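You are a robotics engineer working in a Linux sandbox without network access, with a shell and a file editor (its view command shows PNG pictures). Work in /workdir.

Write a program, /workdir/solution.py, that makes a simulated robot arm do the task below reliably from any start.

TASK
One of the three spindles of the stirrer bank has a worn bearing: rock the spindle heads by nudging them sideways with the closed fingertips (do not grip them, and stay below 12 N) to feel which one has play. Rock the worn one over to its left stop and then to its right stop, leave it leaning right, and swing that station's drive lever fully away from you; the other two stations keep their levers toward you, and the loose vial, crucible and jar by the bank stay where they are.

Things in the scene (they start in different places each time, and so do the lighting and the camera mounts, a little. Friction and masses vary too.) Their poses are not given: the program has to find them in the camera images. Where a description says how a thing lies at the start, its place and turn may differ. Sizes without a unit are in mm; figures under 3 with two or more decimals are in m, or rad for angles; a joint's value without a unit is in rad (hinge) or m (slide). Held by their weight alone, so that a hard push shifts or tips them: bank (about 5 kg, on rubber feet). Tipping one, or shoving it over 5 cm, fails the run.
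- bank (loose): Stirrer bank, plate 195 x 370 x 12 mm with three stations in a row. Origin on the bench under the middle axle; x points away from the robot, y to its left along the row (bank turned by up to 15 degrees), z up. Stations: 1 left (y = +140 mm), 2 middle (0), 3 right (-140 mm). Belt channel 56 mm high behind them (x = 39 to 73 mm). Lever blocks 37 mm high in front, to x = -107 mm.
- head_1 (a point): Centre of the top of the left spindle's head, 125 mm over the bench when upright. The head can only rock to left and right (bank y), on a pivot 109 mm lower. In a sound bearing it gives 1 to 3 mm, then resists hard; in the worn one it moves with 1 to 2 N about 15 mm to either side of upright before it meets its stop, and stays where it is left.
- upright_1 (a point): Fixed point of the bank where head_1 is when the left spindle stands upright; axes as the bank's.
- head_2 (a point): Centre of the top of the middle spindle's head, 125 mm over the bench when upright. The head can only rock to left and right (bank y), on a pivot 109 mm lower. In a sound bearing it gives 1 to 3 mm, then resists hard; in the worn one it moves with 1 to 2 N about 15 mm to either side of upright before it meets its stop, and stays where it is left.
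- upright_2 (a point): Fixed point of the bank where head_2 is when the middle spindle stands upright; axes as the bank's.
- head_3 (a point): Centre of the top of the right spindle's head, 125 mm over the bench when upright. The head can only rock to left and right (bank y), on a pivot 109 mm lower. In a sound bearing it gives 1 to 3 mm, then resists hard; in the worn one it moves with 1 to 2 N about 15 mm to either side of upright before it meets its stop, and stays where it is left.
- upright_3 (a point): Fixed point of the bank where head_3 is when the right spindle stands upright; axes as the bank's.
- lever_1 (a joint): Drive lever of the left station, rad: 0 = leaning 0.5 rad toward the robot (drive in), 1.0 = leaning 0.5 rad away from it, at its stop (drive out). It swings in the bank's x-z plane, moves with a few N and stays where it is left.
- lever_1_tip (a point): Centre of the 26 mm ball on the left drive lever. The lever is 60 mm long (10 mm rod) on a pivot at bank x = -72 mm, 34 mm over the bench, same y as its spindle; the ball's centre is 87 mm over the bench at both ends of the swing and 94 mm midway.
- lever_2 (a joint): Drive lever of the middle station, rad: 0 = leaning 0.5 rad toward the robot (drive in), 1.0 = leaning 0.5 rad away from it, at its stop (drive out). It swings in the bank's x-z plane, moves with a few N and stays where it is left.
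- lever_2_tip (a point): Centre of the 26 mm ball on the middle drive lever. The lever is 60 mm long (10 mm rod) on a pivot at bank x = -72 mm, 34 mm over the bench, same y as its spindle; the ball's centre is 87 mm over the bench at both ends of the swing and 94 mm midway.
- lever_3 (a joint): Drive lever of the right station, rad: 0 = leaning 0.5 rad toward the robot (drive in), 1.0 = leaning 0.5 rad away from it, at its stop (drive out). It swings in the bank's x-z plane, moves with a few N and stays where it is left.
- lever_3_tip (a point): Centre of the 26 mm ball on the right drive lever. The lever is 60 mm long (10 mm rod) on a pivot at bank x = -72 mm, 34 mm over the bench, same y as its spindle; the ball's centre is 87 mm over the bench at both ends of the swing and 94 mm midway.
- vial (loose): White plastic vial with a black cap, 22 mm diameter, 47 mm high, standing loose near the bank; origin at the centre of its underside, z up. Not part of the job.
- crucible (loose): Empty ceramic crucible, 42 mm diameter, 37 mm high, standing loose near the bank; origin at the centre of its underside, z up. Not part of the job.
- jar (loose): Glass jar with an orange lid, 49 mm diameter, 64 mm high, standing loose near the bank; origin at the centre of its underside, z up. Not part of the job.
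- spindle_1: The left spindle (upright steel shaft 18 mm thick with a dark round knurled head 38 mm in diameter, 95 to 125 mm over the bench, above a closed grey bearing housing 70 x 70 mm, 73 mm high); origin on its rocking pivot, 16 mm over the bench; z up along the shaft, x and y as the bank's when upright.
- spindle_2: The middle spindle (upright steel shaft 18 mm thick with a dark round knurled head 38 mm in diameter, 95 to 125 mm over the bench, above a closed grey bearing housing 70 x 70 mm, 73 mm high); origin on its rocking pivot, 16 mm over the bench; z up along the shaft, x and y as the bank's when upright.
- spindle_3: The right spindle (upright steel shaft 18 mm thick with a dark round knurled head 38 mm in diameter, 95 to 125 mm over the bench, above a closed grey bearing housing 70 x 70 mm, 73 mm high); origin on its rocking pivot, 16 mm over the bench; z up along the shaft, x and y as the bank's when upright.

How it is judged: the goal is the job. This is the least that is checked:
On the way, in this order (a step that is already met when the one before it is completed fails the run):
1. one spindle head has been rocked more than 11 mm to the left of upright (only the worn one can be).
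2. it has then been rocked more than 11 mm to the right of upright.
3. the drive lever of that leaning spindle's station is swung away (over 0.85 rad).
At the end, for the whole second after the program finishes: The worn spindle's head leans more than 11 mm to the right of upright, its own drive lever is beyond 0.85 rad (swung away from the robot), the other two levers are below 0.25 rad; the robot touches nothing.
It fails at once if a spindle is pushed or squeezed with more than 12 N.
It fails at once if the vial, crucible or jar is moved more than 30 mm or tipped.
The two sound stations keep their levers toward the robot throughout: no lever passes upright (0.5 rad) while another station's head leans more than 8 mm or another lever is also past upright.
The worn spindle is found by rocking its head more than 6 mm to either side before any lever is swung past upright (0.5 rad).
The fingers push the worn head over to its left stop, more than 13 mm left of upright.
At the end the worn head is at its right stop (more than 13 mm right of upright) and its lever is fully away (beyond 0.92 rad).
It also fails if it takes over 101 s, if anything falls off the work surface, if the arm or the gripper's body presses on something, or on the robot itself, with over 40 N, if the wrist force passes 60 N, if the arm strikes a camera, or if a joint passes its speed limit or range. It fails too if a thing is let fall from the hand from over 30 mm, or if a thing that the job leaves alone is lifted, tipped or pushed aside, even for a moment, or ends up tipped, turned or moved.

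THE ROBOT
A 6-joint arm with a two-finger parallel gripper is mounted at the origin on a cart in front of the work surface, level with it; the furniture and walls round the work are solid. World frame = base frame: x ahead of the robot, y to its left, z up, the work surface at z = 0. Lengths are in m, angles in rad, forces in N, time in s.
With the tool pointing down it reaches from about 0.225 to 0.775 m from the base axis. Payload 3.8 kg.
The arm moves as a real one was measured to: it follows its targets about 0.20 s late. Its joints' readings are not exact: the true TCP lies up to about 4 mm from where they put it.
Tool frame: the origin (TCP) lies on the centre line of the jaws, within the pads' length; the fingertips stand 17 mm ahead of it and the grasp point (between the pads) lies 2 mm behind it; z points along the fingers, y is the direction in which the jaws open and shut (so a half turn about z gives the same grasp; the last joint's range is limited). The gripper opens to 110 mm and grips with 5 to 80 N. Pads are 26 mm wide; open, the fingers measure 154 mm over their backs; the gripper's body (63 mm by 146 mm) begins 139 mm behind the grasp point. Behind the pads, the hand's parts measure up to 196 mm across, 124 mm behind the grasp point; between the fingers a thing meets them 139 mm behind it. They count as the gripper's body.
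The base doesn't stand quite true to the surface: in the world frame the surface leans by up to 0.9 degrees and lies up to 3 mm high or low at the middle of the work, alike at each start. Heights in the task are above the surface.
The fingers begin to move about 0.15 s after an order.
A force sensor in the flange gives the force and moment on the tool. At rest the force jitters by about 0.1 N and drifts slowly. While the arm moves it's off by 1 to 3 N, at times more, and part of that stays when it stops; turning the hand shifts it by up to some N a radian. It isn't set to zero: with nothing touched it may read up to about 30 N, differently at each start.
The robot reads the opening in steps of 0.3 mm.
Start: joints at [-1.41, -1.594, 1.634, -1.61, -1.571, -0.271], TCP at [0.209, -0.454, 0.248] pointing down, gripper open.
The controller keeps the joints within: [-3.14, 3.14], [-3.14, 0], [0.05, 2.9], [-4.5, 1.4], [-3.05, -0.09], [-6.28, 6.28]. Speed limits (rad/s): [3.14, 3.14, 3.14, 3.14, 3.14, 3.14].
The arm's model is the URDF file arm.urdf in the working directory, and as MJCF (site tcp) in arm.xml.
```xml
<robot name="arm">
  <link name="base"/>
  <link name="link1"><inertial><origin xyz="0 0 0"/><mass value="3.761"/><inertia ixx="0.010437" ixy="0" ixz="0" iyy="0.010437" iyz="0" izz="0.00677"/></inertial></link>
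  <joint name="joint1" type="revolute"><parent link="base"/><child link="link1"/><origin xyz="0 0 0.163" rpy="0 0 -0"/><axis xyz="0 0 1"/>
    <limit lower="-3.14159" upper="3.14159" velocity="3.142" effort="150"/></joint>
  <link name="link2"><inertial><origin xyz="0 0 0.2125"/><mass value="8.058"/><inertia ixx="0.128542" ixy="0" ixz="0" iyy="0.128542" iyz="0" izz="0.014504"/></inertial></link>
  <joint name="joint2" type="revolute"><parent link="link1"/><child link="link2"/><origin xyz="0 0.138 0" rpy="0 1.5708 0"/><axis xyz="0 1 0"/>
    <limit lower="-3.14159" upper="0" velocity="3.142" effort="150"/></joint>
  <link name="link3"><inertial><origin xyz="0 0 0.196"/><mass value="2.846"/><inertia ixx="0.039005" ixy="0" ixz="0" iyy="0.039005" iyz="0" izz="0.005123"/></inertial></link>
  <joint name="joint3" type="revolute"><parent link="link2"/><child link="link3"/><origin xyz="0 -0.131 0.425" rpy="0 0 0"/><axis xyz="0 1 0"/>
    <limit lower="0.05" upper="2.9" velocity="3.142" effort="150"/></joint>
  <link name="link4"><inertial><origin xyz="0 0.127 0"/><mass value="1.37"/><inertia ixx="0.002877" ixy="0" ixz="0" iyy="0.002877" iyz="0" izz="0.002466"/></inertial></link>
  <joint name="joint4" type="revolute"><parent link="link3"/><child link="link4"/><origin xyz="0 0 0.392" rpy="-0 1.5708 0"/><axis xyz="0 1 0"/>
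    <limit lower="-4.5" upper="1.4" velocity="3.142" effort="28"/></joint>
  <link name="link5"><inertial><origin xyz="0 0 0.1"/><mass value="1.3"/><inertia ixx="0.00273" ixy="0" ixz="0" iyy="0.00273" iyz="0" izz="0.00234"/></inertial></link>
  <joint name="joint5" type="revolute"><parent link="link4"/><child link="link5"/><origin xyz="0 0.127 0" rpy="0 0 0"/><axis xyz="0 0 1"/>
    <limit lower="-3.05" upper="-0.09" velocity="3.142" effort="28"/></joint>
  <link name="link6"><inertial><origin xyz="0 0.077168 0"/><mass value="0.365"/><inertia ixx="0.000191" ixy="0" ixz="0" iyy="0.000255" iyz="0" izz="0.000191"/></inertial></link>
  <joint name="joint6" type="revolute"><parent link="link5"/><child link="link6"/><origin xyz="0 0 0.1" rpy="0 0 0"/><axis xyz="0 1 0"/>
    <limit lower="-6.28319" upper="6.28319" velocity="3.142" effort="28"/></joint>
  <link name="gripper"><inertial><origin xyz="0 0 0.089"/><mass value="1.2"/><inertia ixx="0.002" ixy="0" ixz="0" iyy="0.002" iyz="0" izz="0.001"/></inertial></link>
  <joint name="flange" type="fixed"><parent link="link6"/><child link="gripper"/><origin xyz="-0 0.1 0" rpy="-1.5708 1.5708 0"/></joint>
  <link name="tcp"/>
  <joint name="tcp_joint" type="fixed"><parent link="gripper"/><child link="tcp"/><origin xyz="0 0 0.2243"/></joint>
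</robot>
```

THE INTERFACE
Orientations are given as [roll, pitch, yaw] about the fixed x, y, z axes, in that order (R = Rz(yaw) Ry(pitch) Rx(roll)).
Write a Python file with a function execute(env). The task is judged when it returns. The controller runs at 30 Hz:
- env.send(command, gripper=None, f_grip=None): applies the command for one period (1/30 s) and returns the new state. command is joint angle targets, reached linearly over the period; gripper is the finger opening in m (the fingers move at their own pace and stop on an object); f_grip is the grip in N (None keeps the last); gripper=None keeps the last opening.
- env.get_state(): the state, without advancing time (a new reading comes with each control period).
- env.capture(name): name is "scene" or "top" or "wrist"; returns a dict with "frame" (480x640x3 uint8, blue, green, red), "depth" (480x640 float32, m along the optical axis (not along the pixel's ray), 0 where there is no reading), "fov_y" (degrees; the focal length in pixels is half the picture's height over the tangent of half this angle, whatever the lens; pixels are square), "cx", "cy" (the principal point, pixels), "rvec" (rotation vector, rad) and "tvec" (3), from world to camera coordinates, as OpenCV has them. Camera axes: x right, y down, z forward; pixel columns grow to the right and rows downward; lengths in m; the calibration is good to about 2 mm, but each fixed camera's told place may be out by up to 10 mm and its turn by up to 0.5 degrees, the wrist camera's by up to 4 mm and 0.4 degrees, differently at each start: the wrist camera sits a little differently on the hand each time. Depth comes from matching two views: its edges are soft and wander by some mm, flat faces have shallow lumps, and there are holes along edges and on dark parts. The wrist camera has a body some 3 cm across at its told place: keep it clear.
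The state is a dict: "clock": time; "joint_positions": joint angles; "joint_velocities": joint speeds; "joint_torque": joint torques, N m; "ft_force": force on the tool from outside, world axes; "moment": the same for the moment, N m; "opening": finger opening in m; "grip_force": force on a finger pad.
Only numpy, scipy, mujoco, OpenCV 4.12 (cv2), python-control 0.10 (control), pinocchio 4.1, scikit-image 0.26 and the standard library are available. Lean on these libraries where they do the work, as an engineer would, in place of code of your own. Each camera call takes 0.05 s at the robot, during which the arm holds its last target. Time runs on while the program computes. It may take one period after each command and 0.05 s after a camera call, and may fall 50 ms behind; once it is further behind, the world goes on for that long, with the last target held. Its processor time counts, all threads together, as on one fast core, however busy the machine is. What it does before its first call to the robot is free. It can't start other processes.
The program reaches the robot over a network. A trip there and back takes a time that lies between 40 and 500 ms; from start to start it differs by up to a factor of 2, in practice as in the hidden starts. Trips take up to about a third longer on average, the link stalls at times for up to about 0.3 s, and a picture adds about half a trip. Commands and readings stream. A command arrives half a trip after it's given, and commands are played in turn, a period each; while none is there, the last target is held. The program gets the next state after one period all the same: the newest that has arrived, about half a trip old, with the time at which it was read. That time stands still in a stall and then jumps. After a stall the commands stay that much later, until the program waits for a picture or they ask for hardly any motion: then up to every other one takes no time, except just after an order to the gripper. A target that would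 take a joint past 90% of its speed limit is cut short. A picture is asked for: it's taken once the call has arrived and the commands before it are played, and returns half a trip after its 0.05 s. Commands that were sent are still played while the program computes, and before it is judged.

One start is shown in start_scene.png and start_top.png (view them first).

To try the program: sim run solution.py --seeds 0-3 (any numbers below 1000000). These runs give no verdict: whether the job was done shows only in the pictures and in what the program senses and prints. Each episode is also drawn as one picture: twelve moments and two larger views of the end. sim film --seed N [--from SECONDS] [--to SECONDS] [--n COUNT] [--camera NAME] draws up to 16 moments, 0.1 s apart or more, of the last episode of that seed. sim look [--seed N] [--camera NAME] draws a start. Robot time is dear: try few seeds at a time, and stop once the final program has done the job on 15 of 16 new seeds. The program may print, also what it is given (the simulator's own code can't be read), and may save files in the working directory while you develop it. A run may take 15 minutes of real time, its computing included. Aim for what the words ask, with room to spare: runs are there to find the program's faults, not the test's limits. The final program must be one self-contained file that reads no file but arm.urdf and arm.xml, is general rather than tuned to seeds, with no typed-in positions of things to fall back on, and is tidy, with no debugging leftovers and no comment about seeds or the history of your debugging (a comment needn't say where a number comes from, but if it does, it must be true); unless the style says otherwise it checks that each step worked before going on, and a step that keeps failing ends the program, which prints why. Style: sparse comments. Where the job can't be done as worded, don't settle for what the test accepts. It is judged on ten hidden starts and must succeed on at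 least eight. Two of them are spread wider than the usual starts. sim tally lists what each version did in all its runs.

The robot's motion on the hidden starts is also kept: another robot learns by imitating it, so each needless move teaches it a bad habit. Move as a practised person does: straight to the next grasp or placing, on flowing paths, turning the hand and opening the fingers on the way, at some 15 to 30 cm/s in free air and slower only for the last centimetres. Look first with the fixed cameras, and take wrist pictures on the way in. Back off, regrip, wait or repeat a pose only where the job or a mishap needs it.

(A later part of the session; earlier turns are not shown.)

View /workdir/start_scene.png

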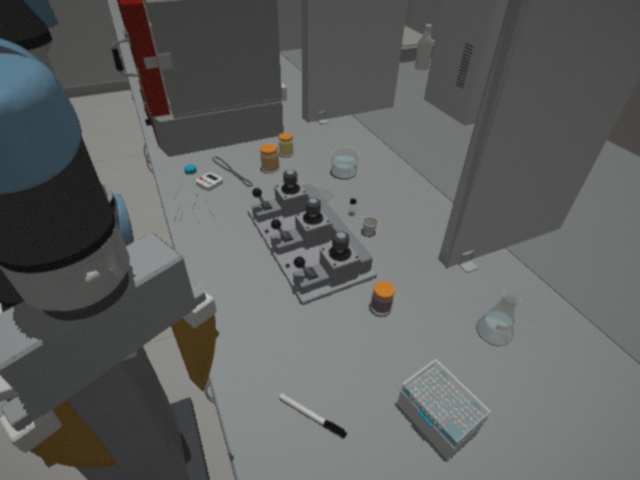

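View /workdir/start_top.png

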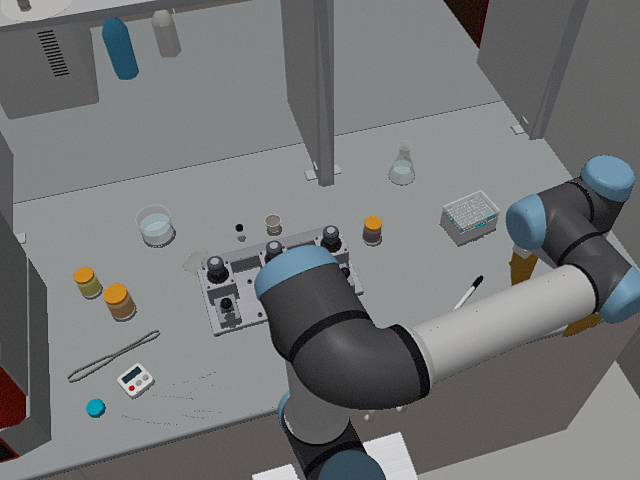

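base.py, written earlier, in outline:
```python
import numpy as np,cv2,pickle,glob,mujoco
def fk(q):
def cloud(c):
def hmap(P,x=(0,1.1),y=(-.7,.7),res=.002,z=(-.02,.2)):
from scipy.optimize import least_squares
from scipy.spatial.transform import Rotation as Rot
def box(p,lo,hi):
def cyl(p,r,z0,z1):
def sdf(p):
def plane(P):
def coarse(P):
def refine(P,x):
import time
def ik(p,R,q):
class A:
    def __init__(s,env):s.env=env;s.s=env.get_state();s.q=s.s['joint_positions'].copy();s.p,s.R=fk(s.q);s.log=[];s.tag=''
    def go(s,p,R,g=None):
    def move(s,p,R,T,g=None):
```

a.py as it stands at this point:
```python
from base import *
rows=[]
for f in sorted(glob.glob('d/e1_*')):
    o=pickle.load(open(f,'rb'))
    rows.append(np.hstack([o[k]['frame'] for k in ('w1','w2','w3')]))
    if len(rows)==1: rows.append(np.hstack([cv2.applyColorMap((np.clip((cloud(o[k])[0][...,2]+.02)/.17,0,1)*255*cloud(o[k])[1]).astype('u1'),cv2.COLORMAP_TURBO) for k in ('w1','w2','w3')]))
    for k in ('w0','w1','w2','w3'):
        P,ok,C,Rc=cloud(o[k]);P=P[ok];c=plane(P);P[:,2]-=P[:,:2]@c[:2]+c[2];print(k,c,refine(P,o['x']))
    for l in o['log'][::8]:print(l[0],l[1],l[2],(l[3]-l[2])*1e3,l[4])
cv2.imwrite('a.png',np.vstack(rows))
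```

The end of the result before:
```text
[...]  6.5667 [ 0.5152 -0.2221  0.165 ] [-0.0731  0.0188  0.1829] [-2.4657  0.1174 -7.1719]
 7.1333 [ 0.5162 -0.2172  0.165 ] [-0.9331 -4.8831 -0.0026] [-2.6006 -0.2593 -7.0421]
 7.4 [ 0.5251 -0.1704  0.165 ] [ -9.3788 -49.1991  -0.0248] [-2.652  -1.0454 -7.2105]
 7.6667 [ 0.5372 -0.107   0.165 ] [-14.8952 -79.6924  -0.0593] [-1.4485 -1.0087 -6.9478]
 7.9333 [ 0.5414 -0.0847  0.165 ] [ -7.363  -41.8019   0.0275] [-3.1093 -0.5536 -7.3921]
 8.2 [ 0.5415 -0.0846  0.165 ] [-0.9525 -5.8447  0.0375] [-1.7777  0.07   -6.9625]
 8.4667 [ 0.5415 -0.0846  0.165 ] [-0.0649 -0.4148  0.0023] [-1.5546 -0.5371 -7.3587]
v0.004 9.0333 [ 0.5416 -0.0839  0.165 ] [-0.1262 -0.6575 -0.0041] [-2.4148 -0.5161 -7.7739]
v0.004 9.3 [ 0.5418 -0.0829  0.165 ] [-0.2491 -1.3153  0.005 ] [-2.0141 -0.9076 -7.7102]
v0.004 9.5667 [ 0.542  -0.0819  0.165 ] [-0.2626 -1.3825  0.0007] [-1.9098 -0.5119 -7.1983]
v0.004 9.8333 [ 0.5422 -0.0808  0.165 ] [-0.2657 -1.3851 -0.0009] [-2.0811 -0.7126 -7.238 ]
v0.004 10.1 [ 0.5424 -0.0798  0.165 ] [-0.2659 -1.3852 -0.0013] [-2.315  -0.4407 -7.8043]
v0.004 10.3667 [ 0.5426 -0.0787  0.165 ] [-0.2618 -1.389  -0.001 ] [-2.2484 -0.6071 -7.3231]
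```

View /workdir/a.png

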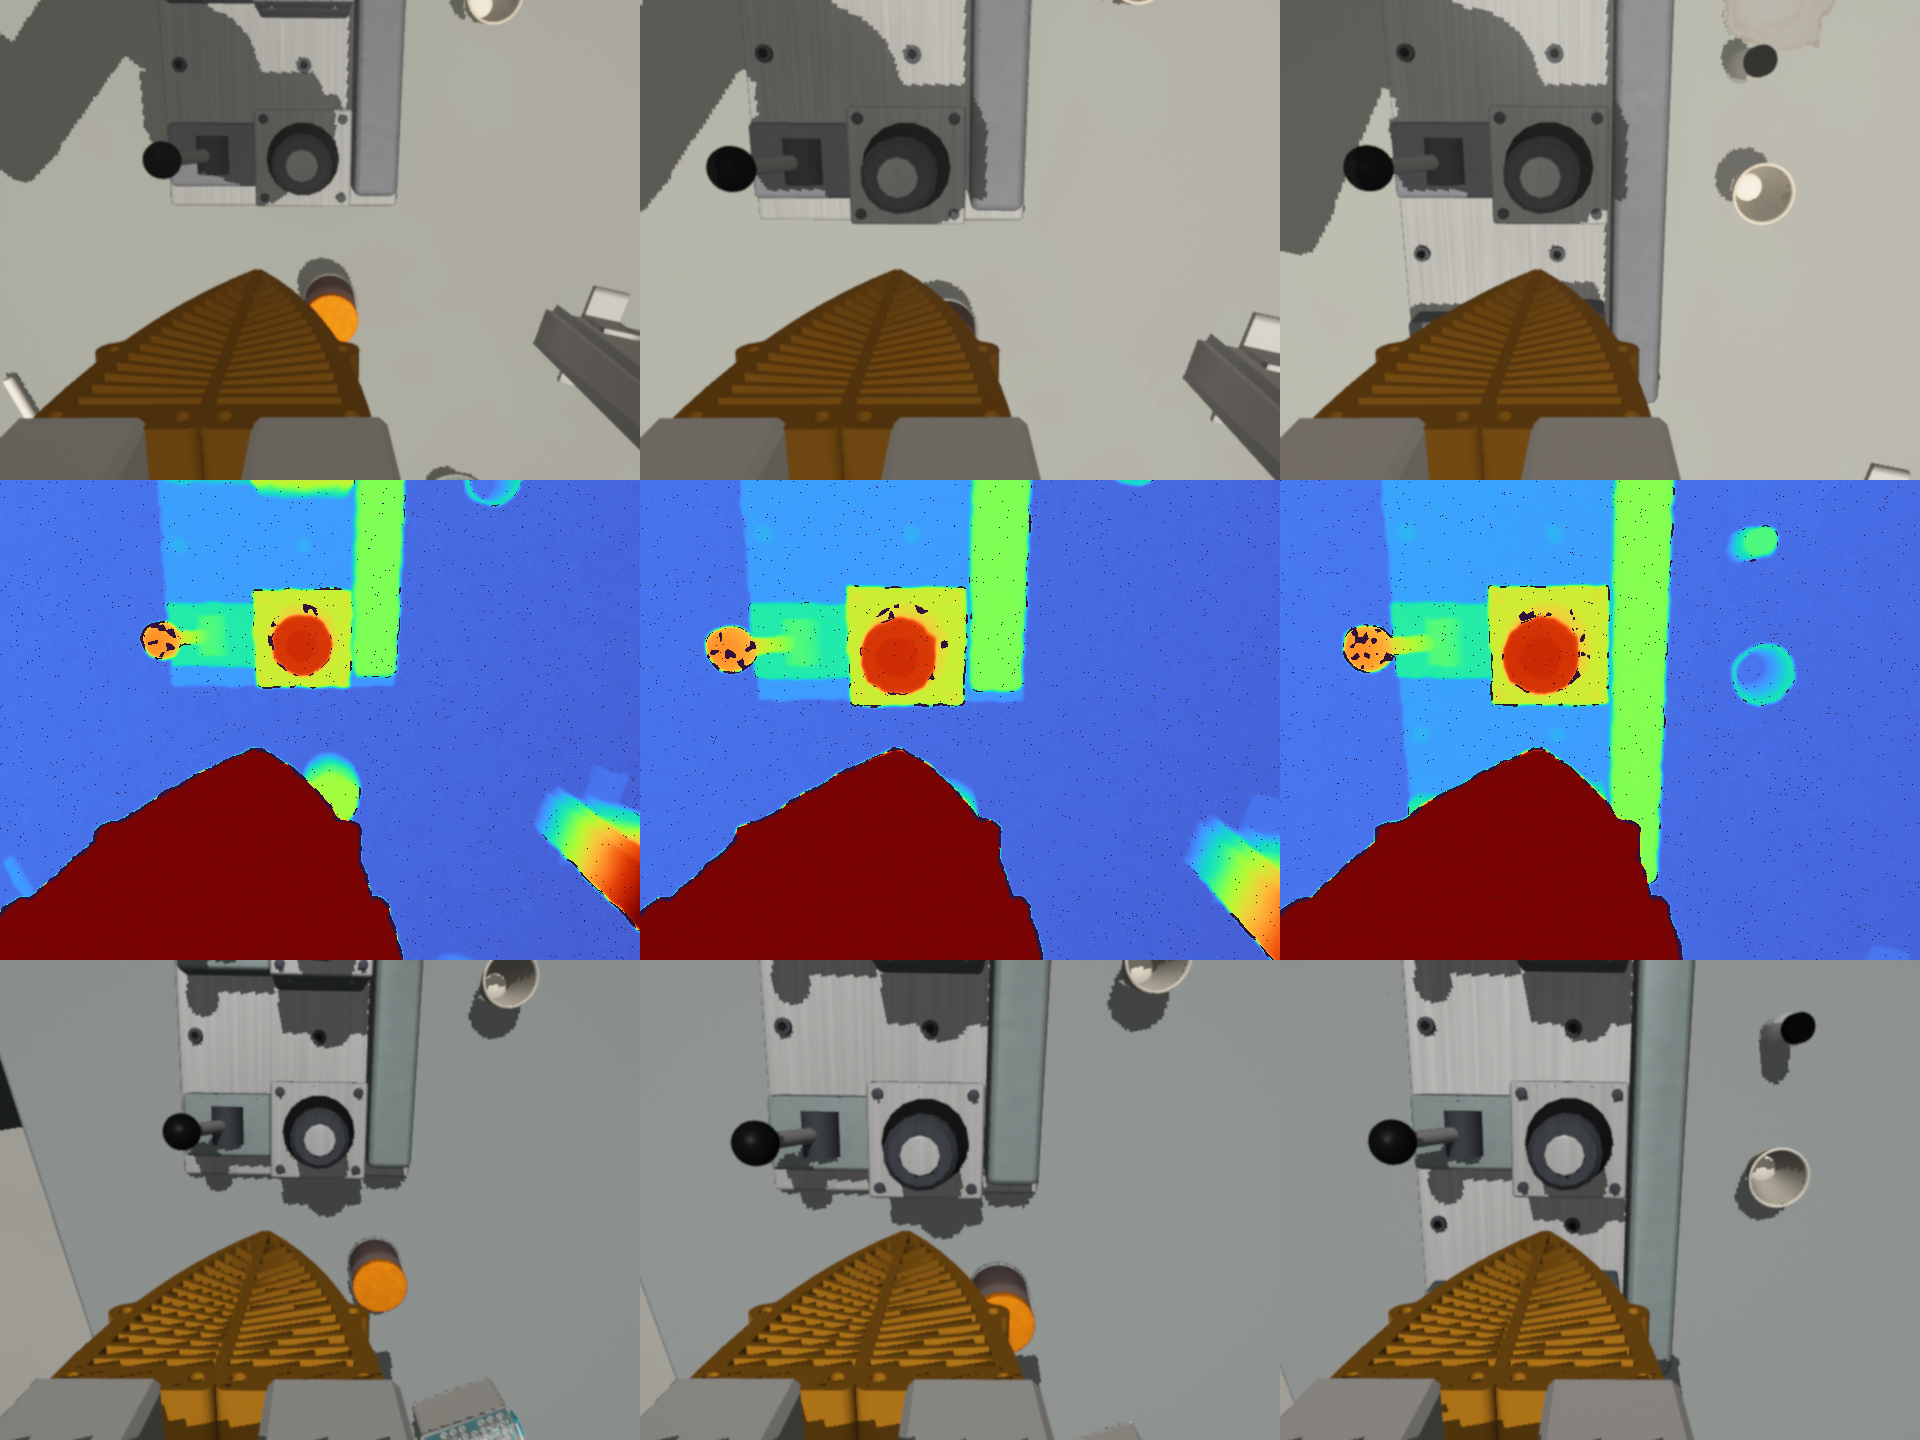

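```bash
cd /workdir; cat > a.py <<'E'
from base import *
import matplotlib;matplotlib.use('Agg');import matplotlib.pyplot as plt
fig,ax=plt.subplots(2,3,figsize=(20,13))
for i,f in enumerate(sorted(glob.glob('d/e1_*'))):
    o=pickle.load(open(f,'rb'))
    P,ok,C,Rc=cloud(o['w1']);P=P[ok];c=plane(P);P[:,2]-=P[:,:2]@c[:2]+c[2];x=refine(P,o['x'])[0]
    Q=(P-(x[0],x[1],0))@Rot.from_euler('z',x[2]).as_matrix()*1e3;Q=Q[(Q[:,2]<140)&(Q[:,2]>5)&(abs(Q[:,0])<130)&(Q[:,1]>-200)]
    ax[i,0].scatter(Q[:,0],Q[:,1],c=Q[:,2],s=1,cmap='turbo');ax[i,0].set_aspect(1);ax[i,0].grid()
    k=abs(Q[:,1]+140)<3;ax[i,1].plot(Q[k,0],Q[k,2],'.',ms=2);ax[i,1].grid()
    P,ok,C,Rc=cloud(o['w2']);p,R=fk(o['q2']);T=(P[ok]-p)@R*1e3;T=T[(T[:,2]<22)&(abs(T[:,0])<16)]
    s=ax[i,2].scatter(T[:,1],T[:,2],c=T[:,0],s=2,cmap='turbo',vmin=9-26,vmax=-9);ax[i,2].grid();plt.colorbar(s);ax[i,2].set_ylim(-60,25)
plt.tight_layout();plt.savefig('a.png')
E
python a.py
cat base.py > e2.py; cat >> e2.py <<'E'
def push(a,d,dist,v,lim,tag):
    a.tag=tag+'_0';a.hold(.7);f0=np.mean([l[4] for l in a.log[-8:]],0);a.tag=tag
    for i in range(int(dist/v*30)):
        a.go(a.p+d*v/30,a.R)
        if -(np.mean([l[4] for l in a.log[-2:]],0)-f0)@d>lim:break
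    a.tag=tag+'_h';a.hold(.6);a.tag='';r=i*v/30;print(tag,r,-(a.s['ft_force']-f0)@d)
    a.move(a.p-d*.008,a.R,.5);return r
def execute(env):
    o={'scene':env.capture('scene')};a=A(env)
    P,ok,C,Rc=cloud(o['scene']);P=P[ok];c=plane(P);P[:,2]-=P[:,:2]@c[:2]+c[2]
    x=refine(P,coarse(P)[1:])[0];o['x']=x;print(x)
    B=Rot.from_euler('z',x[2]).as_matrix();O=np.r_[x[:2],0];R=B@np.array([[0,-1,0],[-1,0,0],[0,0,-1.]])
    a.move(O+B@(-.02,-.16,.23),R,3,0.);a.hold(.4)
    o['w1']=env.capture('wrist');o['q1']=a.s['joint_positions']
    P,ok,C,Rc=cloud(o['w1']);P=P[ok];c=plane(P);P[:,2]-=P[:,:2]@c[:2]+c[2]
    x=refine(P,x)[0];o['x']=x;o['c']=c;print(x)
    B=Rot.from_euler('z',x[2]).as_matrix();O=np.r_[x[:2],x[:2]@c[:2]+c[2]];o['B']=B;o['O']=O
    W=lambda *p:O+B@p
    w=None
    for y in (-.14,0,.14):
        a.move(W(0,y-.04,.165),R,1);a.move(W(0,y-.04,.112),R,.8)
        r=push(a,B[:,1],.032,.004,4,'L%g'%y);a.move(a.p+(0,0,.055),R,.7)
        if r>.018:w=y
    if w is not None:
        a.move(W(0,w+.056,.165),R,1.5);a.move(W(0,w+.056,.112),R,.8)
        r=push(a,-B[:,1],.05,.005,4,'R');a.move(a.p+(0,0,.055),R,.7)
        a.move(W(-.14,w,.165),R,1.2);a.move(W(-.14,w,.092),R,.8)
        push(a,B[:,0],.085,.012,12,'lev');a.move(a.p+(-.02,0,.08),R,.7)
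        a.move(W(-.02,w-.05,.2),R,1);o['end']=env.capture('wrist')
    o['log']=a.log
    pickle.dump(o,open('/workdir/d/e2_%d.pkl'%(time.time_ns()),'wb'))
E
sim run e2.py --seeds 1-2
```

View /workdir/a.png

```text
seed 1: ran (56.68 s, 0.68 s of it while the program computed)
  peaks (forces smoothed over 0.04 s; joint_speed as a share of its limit): {'wrist_N': 24.51, 'joint_speed': 0.37}
  printed:
    [0.5813 0.0275 0.2345]
    [0.5769 0.0292 0.2409]
    L-0.14 0.012533333333333334 8.469953788339792
    L0 0.012933333333333333 9.78542044822827
    L0.14 0.024399999999999998 7.348709878749301
    R 0.037333333333333336 8.865349498373794
    lev 0.0844 20.5400044142446
seed 2: ran (56.6 s, 0.63 s of it while the program computed)
  peaks (forces smoothed over 0.04 s; joint_speed as a share of its limit): {'wrist_N': 40.8, 'joint_speed': 0.33}
  printed:
    [ 0.5508 -0.0355 -0.1884]
    [ 0.5581 -0.0434 -0.1978]
    L-0.14 0.013466666666666667 8.658716891325666
    L0 0.02493333333333333 7.019012953810499
    L0.14 0.014133333333333333 9.318962624211183
    R 0.0365 8.265028481593514
    lev 0.0788 36.73177044950498
seed 1 drawn, picture: /workdir/pics/film_8_1.png
seed 2 drawn, picture: /workdir/pics/film_8_2.png
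2 run
```

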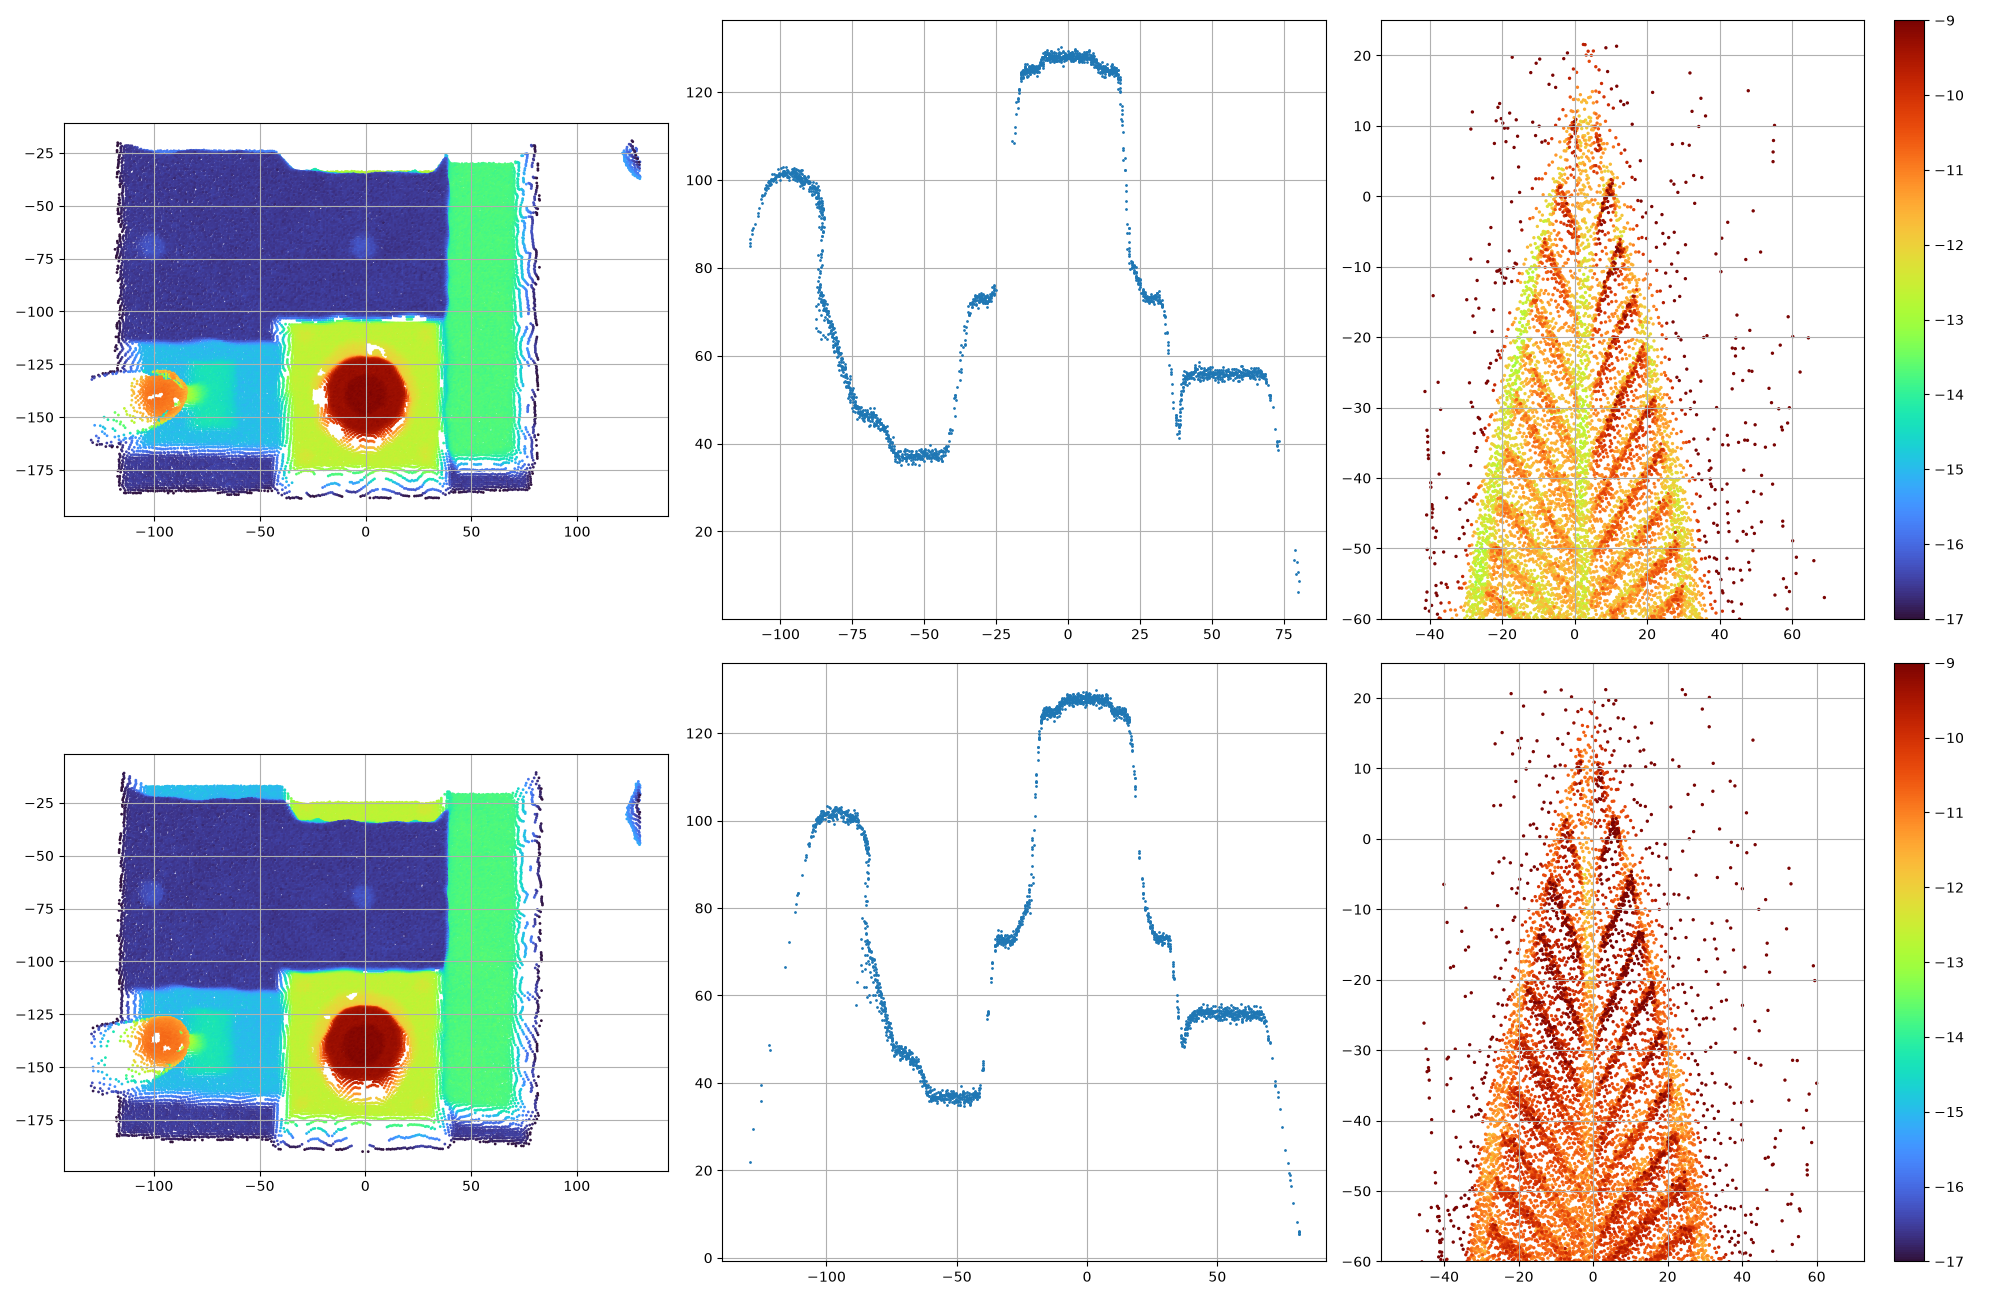

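```bash
cd /workdir; cat > a.py <<'E'
from base import *
import matplotlib;matplotlib.use('Agg');import matplotlib.pyplot as plt
fig,ax=plt.subplots(4,5,figsize=(22,14))
for i,f in enumerate(sorted(glob.glob('d/e2_*'))):
    o=pickle.load(open(f,'rb'));B,O=o['B'],o['O']
    for j,t in enumerate(['L-0.14','L0','L0.14','R','lev']):
        L=[l for l in o['log'] if l[0] in(t,t+'_0',t+'_h')];k=0 if t=='lev' else 1
        F=np.array([l[4] for l in L])@B;F-=F[13:21].mean(0);p=(np.array([l[3] for l in L])-O)@B*1e3;c=(np.array([l[2] for l in L])-O)@B*1e3
        ax[2*i,j].plot(p[:,k],F,'.-');ax[2*i,j].grid();ax[2*i,j].set_title(t)
        ax[2*i+1,j].plot(F);ax[2*i+1,j].plot((c-p)[:,k],'k');ax[2*i+1,j].grid()
plt.tight_layout();plt.savefig('a.png',dpi=90)
E
python a.py
```

View /workdir/a.png

View /workdir/pics/film_8_2.png

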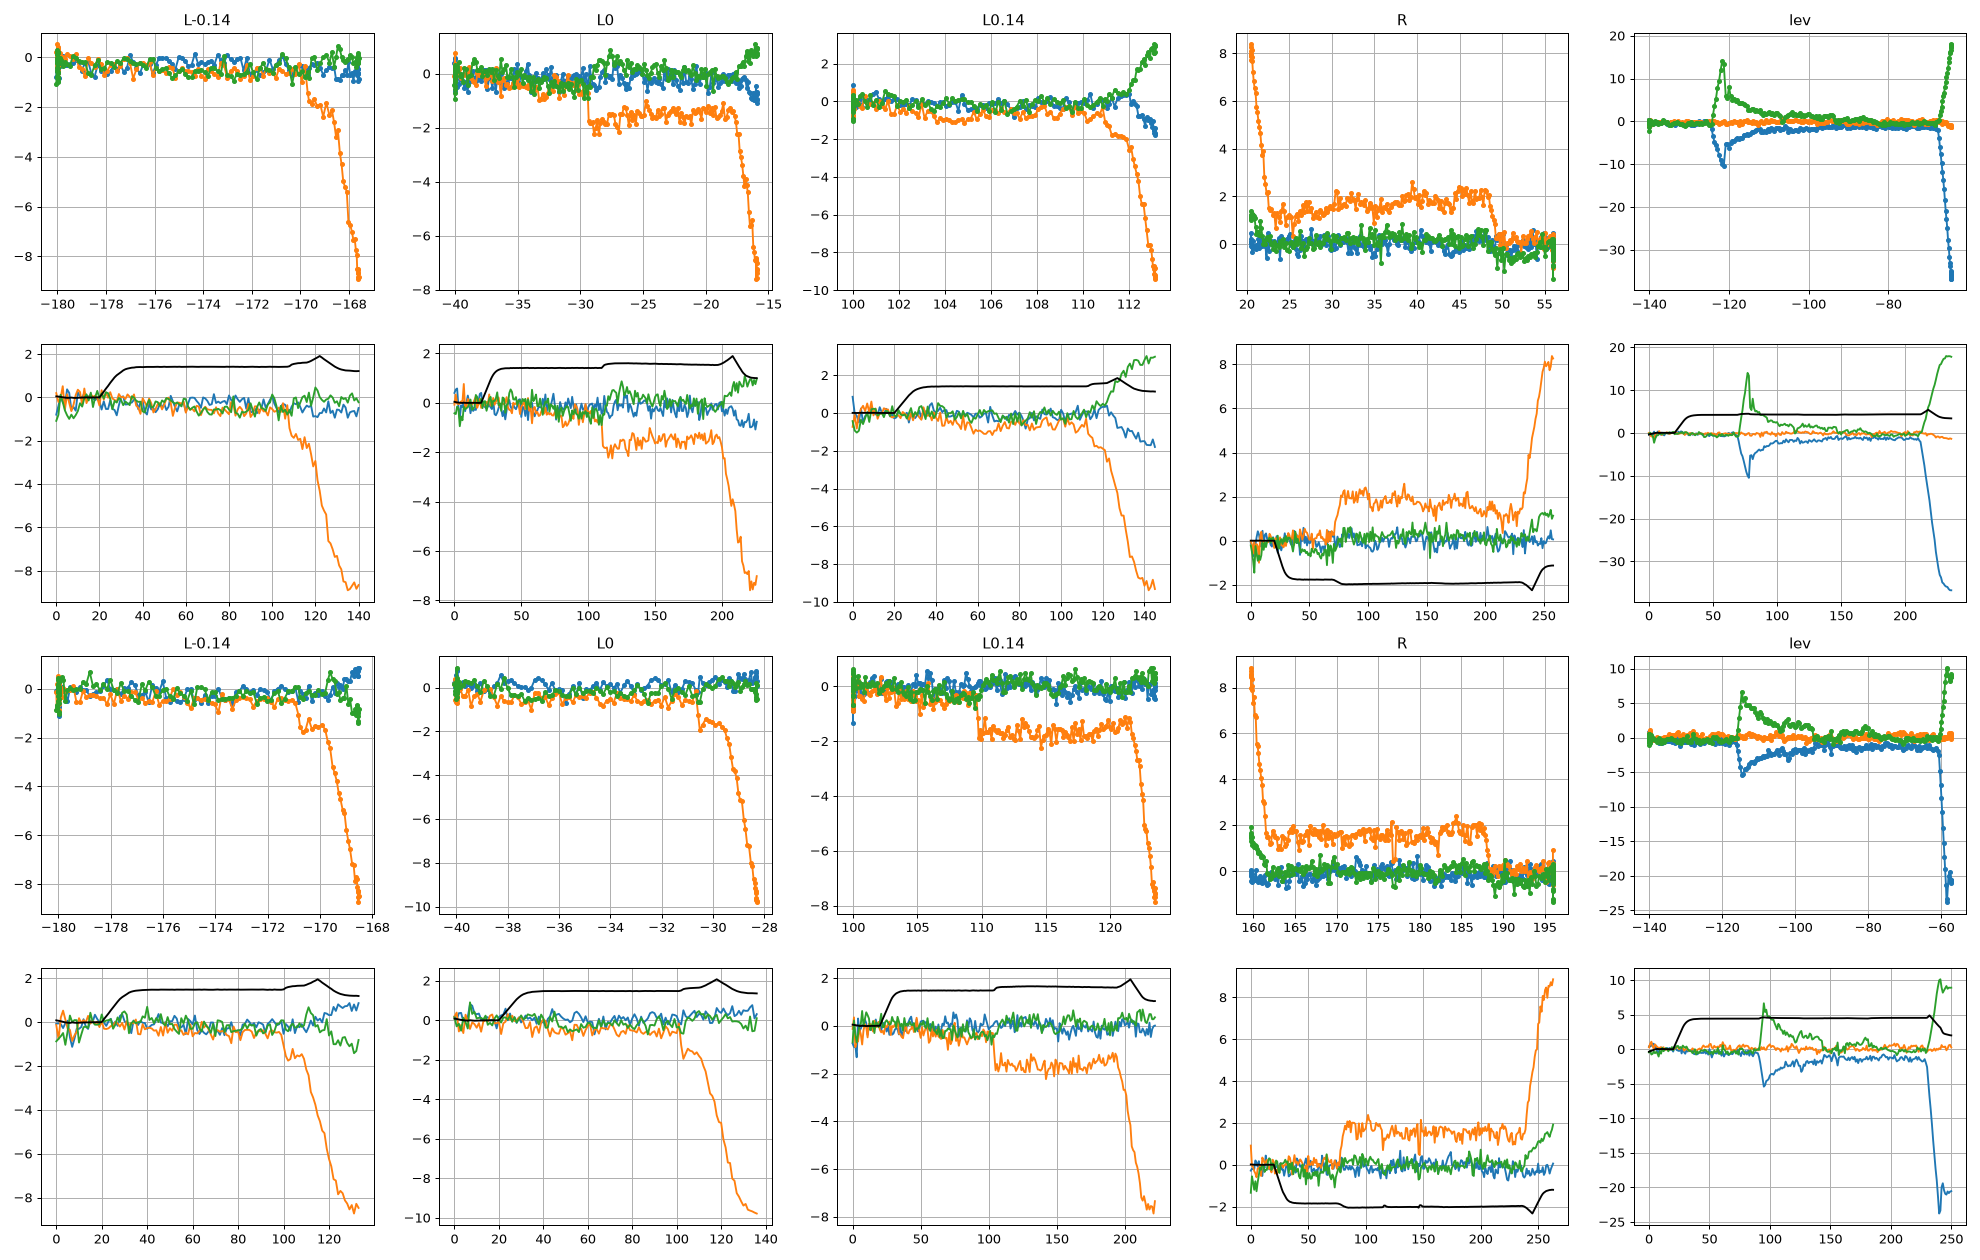

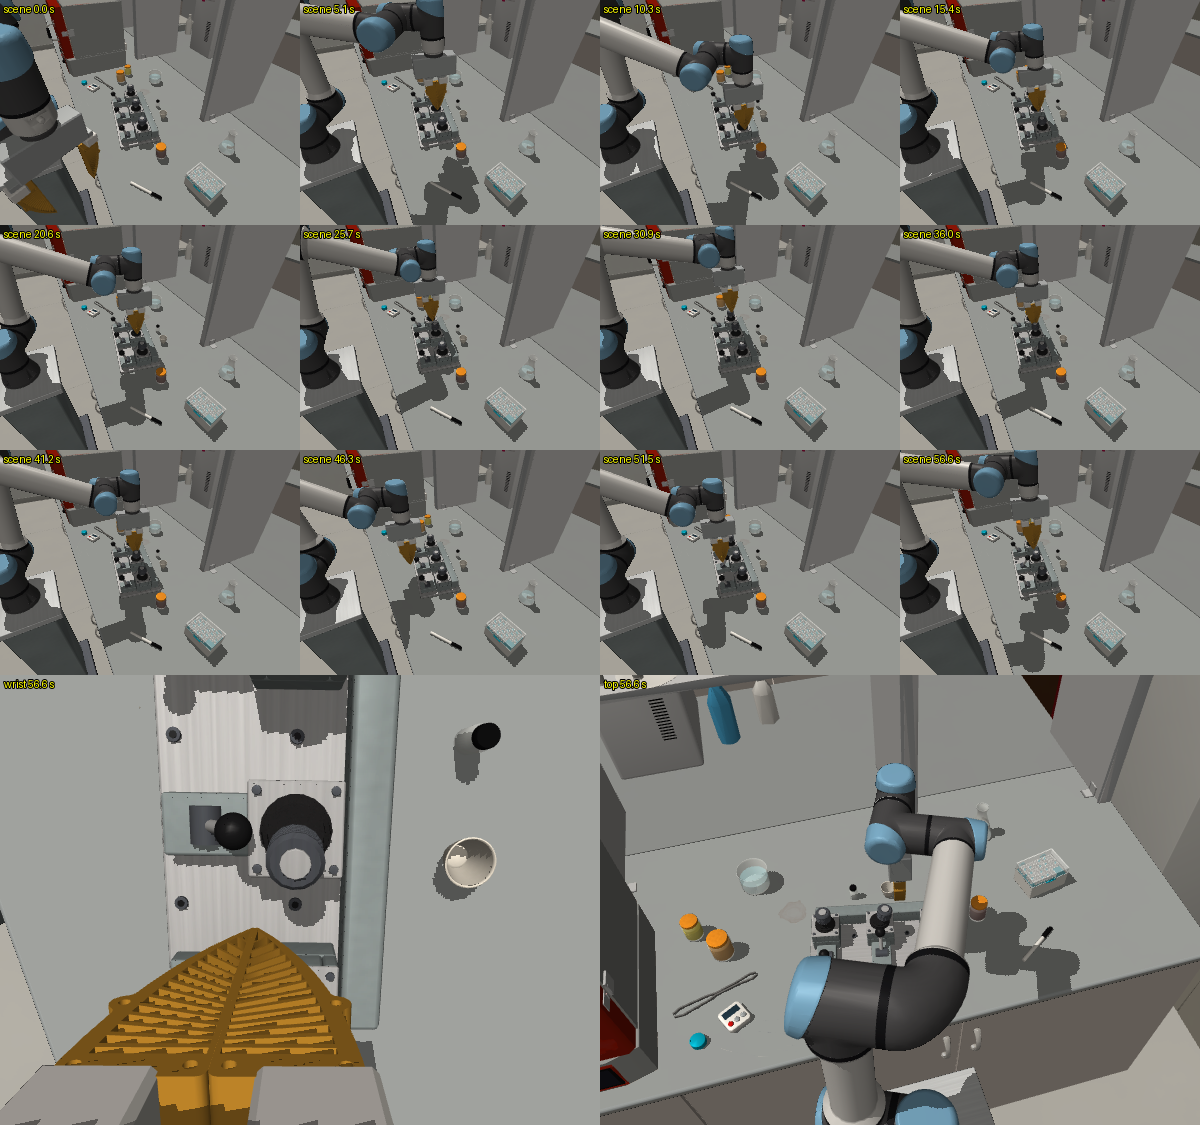

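```bash
cd /workdir; cat > a.py <<'E'
from base import *
def sdf2(p):
    s=p.copy();s[:,1]-=np.clip(np.round(p[:,1]/.14),-1,1)*.14
    return np.min([box(s,(-.035,-.035,0),(.035,.035,.073)),cyl(s,.019,.095,.125),
      box(p,(.039,-.172,0),(.073,.172,.056)),box(s,(-.107,-.026,0),(-.035,.026,.037))],axis=0)
def ref(P,x,band,fs):
    tb=lambda x,P:(P-(x[0],x[1],0))@Rot.from_euler('z',x[2]).as_matrix()
    P=P[P[:,2]>.025][::3]
    for b in (.015,band):
        Q=P[(sdf2(tb(x,P))<b)];Q=Q[::max(1,len(Q)//2500)]
        x=least_squares(lambda x:sdf2(tb(x,Q)),x,loss='cauchy',f_scale=fs,x_scale=[1,1,7]).x
    return x
def fing(c,q):
    P,ok,C,Rc=cloud(c);p,R=fk(q);T=(P[ok]-p)@R*1e3
    T=T[(T[:,2]<25)&(T[:,2]>-55)&(abs(T[:,0]+12)<7)&(abs(T[:,1])<45)];x=np.median(T[:,0]);T=T[abs(T[:,0]-x)<2]
    zs=np.arange(-45,0,5);e=np.array([np.percentile(T[abs(T[:,2]-z)<2.5,1],[10,90]) for z in zs])
    return np.array([x,e.mean(),np.diff(e).mean()/.8/2,np.polyfit(zs,np.diff(e)[:,0]/1.6,1)[0],np.percentile(T[:,2],99)])
for f in sorted(glob.glob('d/g_*')):
    o=pickle.load(open(f,'rb'));print(fing(o['wrist2'],o['s']['joint_positions']))
for f in sorted(glob.glob('d/e[12]_*')):
    o=pickle.load(open(f,'rb'));print(f)
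    for k in ('scene','w0','w1','w2','w3'):
        if k not in o:continue
        P,ok,C,Rc=cloud(o[k]);P=P[ok];c=plane(P);P[:,2]-=P[:,:2]@c[:2]+c[2]
        x=ref(P,o['x'],.005,.0015);x2=ref(P,o['x'],.01,.004)
        Q=(P-(x[0],x[1],0))@Rot.from_euler('z',x[2]).as_matrix()
        y=0 if k=='w3' else -.14
        h=Q[(abs(Q[:,2]-.126)<.005)&(np.hypot(Q[:,0],Q[:,1]-y)<.04)].mean(0)
        print(k,x,x2,(h-(0,y,0))*1e3,'world',x[:2]+Rot.from_euler('z',x[2]).apply(h)[:2],fing(o[k],o['q'+k[1]]) if 'q'+k[1] in o else '')
E
python a.py
```

```text
[-11.573    2.4024  21.699   -0.4084   9.0053]
[-13.4236  -0.1465  21.0245  -0.4337   8.1243]
[-10.4967  -0.7007  21.9379  -0.4068   9.9005]
[-11.1029  -1.0373  21.3877  -0.4198   8.5912]
d/e1_1799218067778273622.pkl
scene [0.5813 0.0285 0.2266] [0.5814 0.0285 0.2273] [ -5.5734  -6.6462 123.2794] world [ 0.6089 -0.1156] 
w0 [0.5771 0.0293 0.226 ] [0.577  0.0293 0.2276] [  0.9616   0.4335 125.7947] world [ 0.6094 -0.1065] 
w1 [0.5776 0.0291 0.2276] [0.5777 0.0291 0.223 ] [  0.5247   0.895  125.7523] world [ 0.6095 -0.1063] [-11.5574   2.5574  21.6774  -0.4107   9.5034]
w2 [0.5773 0.0287 0.2285] [0.5775 0.0287 0.225 ] [  1.0088   1.2181 125.7267] world [ 0.6097 -0.1063] [-11.5654   2.4298  21.6557  -0.3947  10.0007]
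w3 [0.5779 0.0292 0.2294] [0.5779 0.0292 0.2314] [  0.9072   1.1239 125.6148] world [0.5785 0.0305] [-11.6551   2.5424  21.666   -0.4009  10.1054]
d/e1_1799218068784917265.pkl
scene [ 0.5517 -0.0348 -0.2077] [ 0.5514 -0.0347 -0.204 ] [ -0.093   -7.2888 125.4348] world [ 0.5212 -0.1789] 
w0 [ 0.5584 -0.0433 -0.2059] [ 0.5585 -0.0435 -0.2082] [  0.456    0.9269 125.4126] world [ 0.5304 -0.1795] 
w1 [ 0.5589 -0.0436 -0.2089] [ 0.5588 -0.0436 -0.2073] [  0.5391   0.974  125.5148] world [ 0.5306 -0.1797] [-10.5239  -0.5949  21.8698  -0.3977   9.8196]
w2 [ 0.5588 -0.0435 -0.2082] [ 0.559  -0.0437 -0.2136] [  0.1923   1.093  125.4164] world [ 0.5303 -0.1795] [-10.5156  -0.6964  21.9918  -0.4005   9.9143]
w3 [ 0.5585 -0.043  -0.206 ] [ 0.5584 -0.0432 -0.206 ] [  0.2242   0.9338 125.387 ] world [ 0.5589 -0.0421] [-10.6437  -0.8222  21.9309  -0.4069   9.9459]
d/e2_1799218221516701020.pkl
scene [ 0.5517 -0.0348 -0.2077] [ 0.5516 -0.0348 -0.2056] [ -0.093   -7.2887 125.4348] world [ 0.5212 -0.1789] 
w1 [ 0.5582 -0.0432 -0.2024] [ 0.5586 -0.0435 -0.2074] [  0.1396   1.2902 125.5662] world [ 0.5305 -0.1791] [-10.6159  -0.801   21.9304  -0.402   10.3374]
d/e2_1799218221964696696.pkl
scene [0.5813 0.0285 0.2266] [0.5814 0.0285 0.2273] [ -5.5734  -6.6462 123.2794] world [ 0.6089 -0.1156] 
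w1 [0.5777 0.0296 0.225 ] [0.5775 0.0294 0.2272] [  0.2966   0.7579 125.697 ] world [ 0.609 -0.106] [-11.7112   2.2634  21.6745  -0.4011   9.685 ]
```

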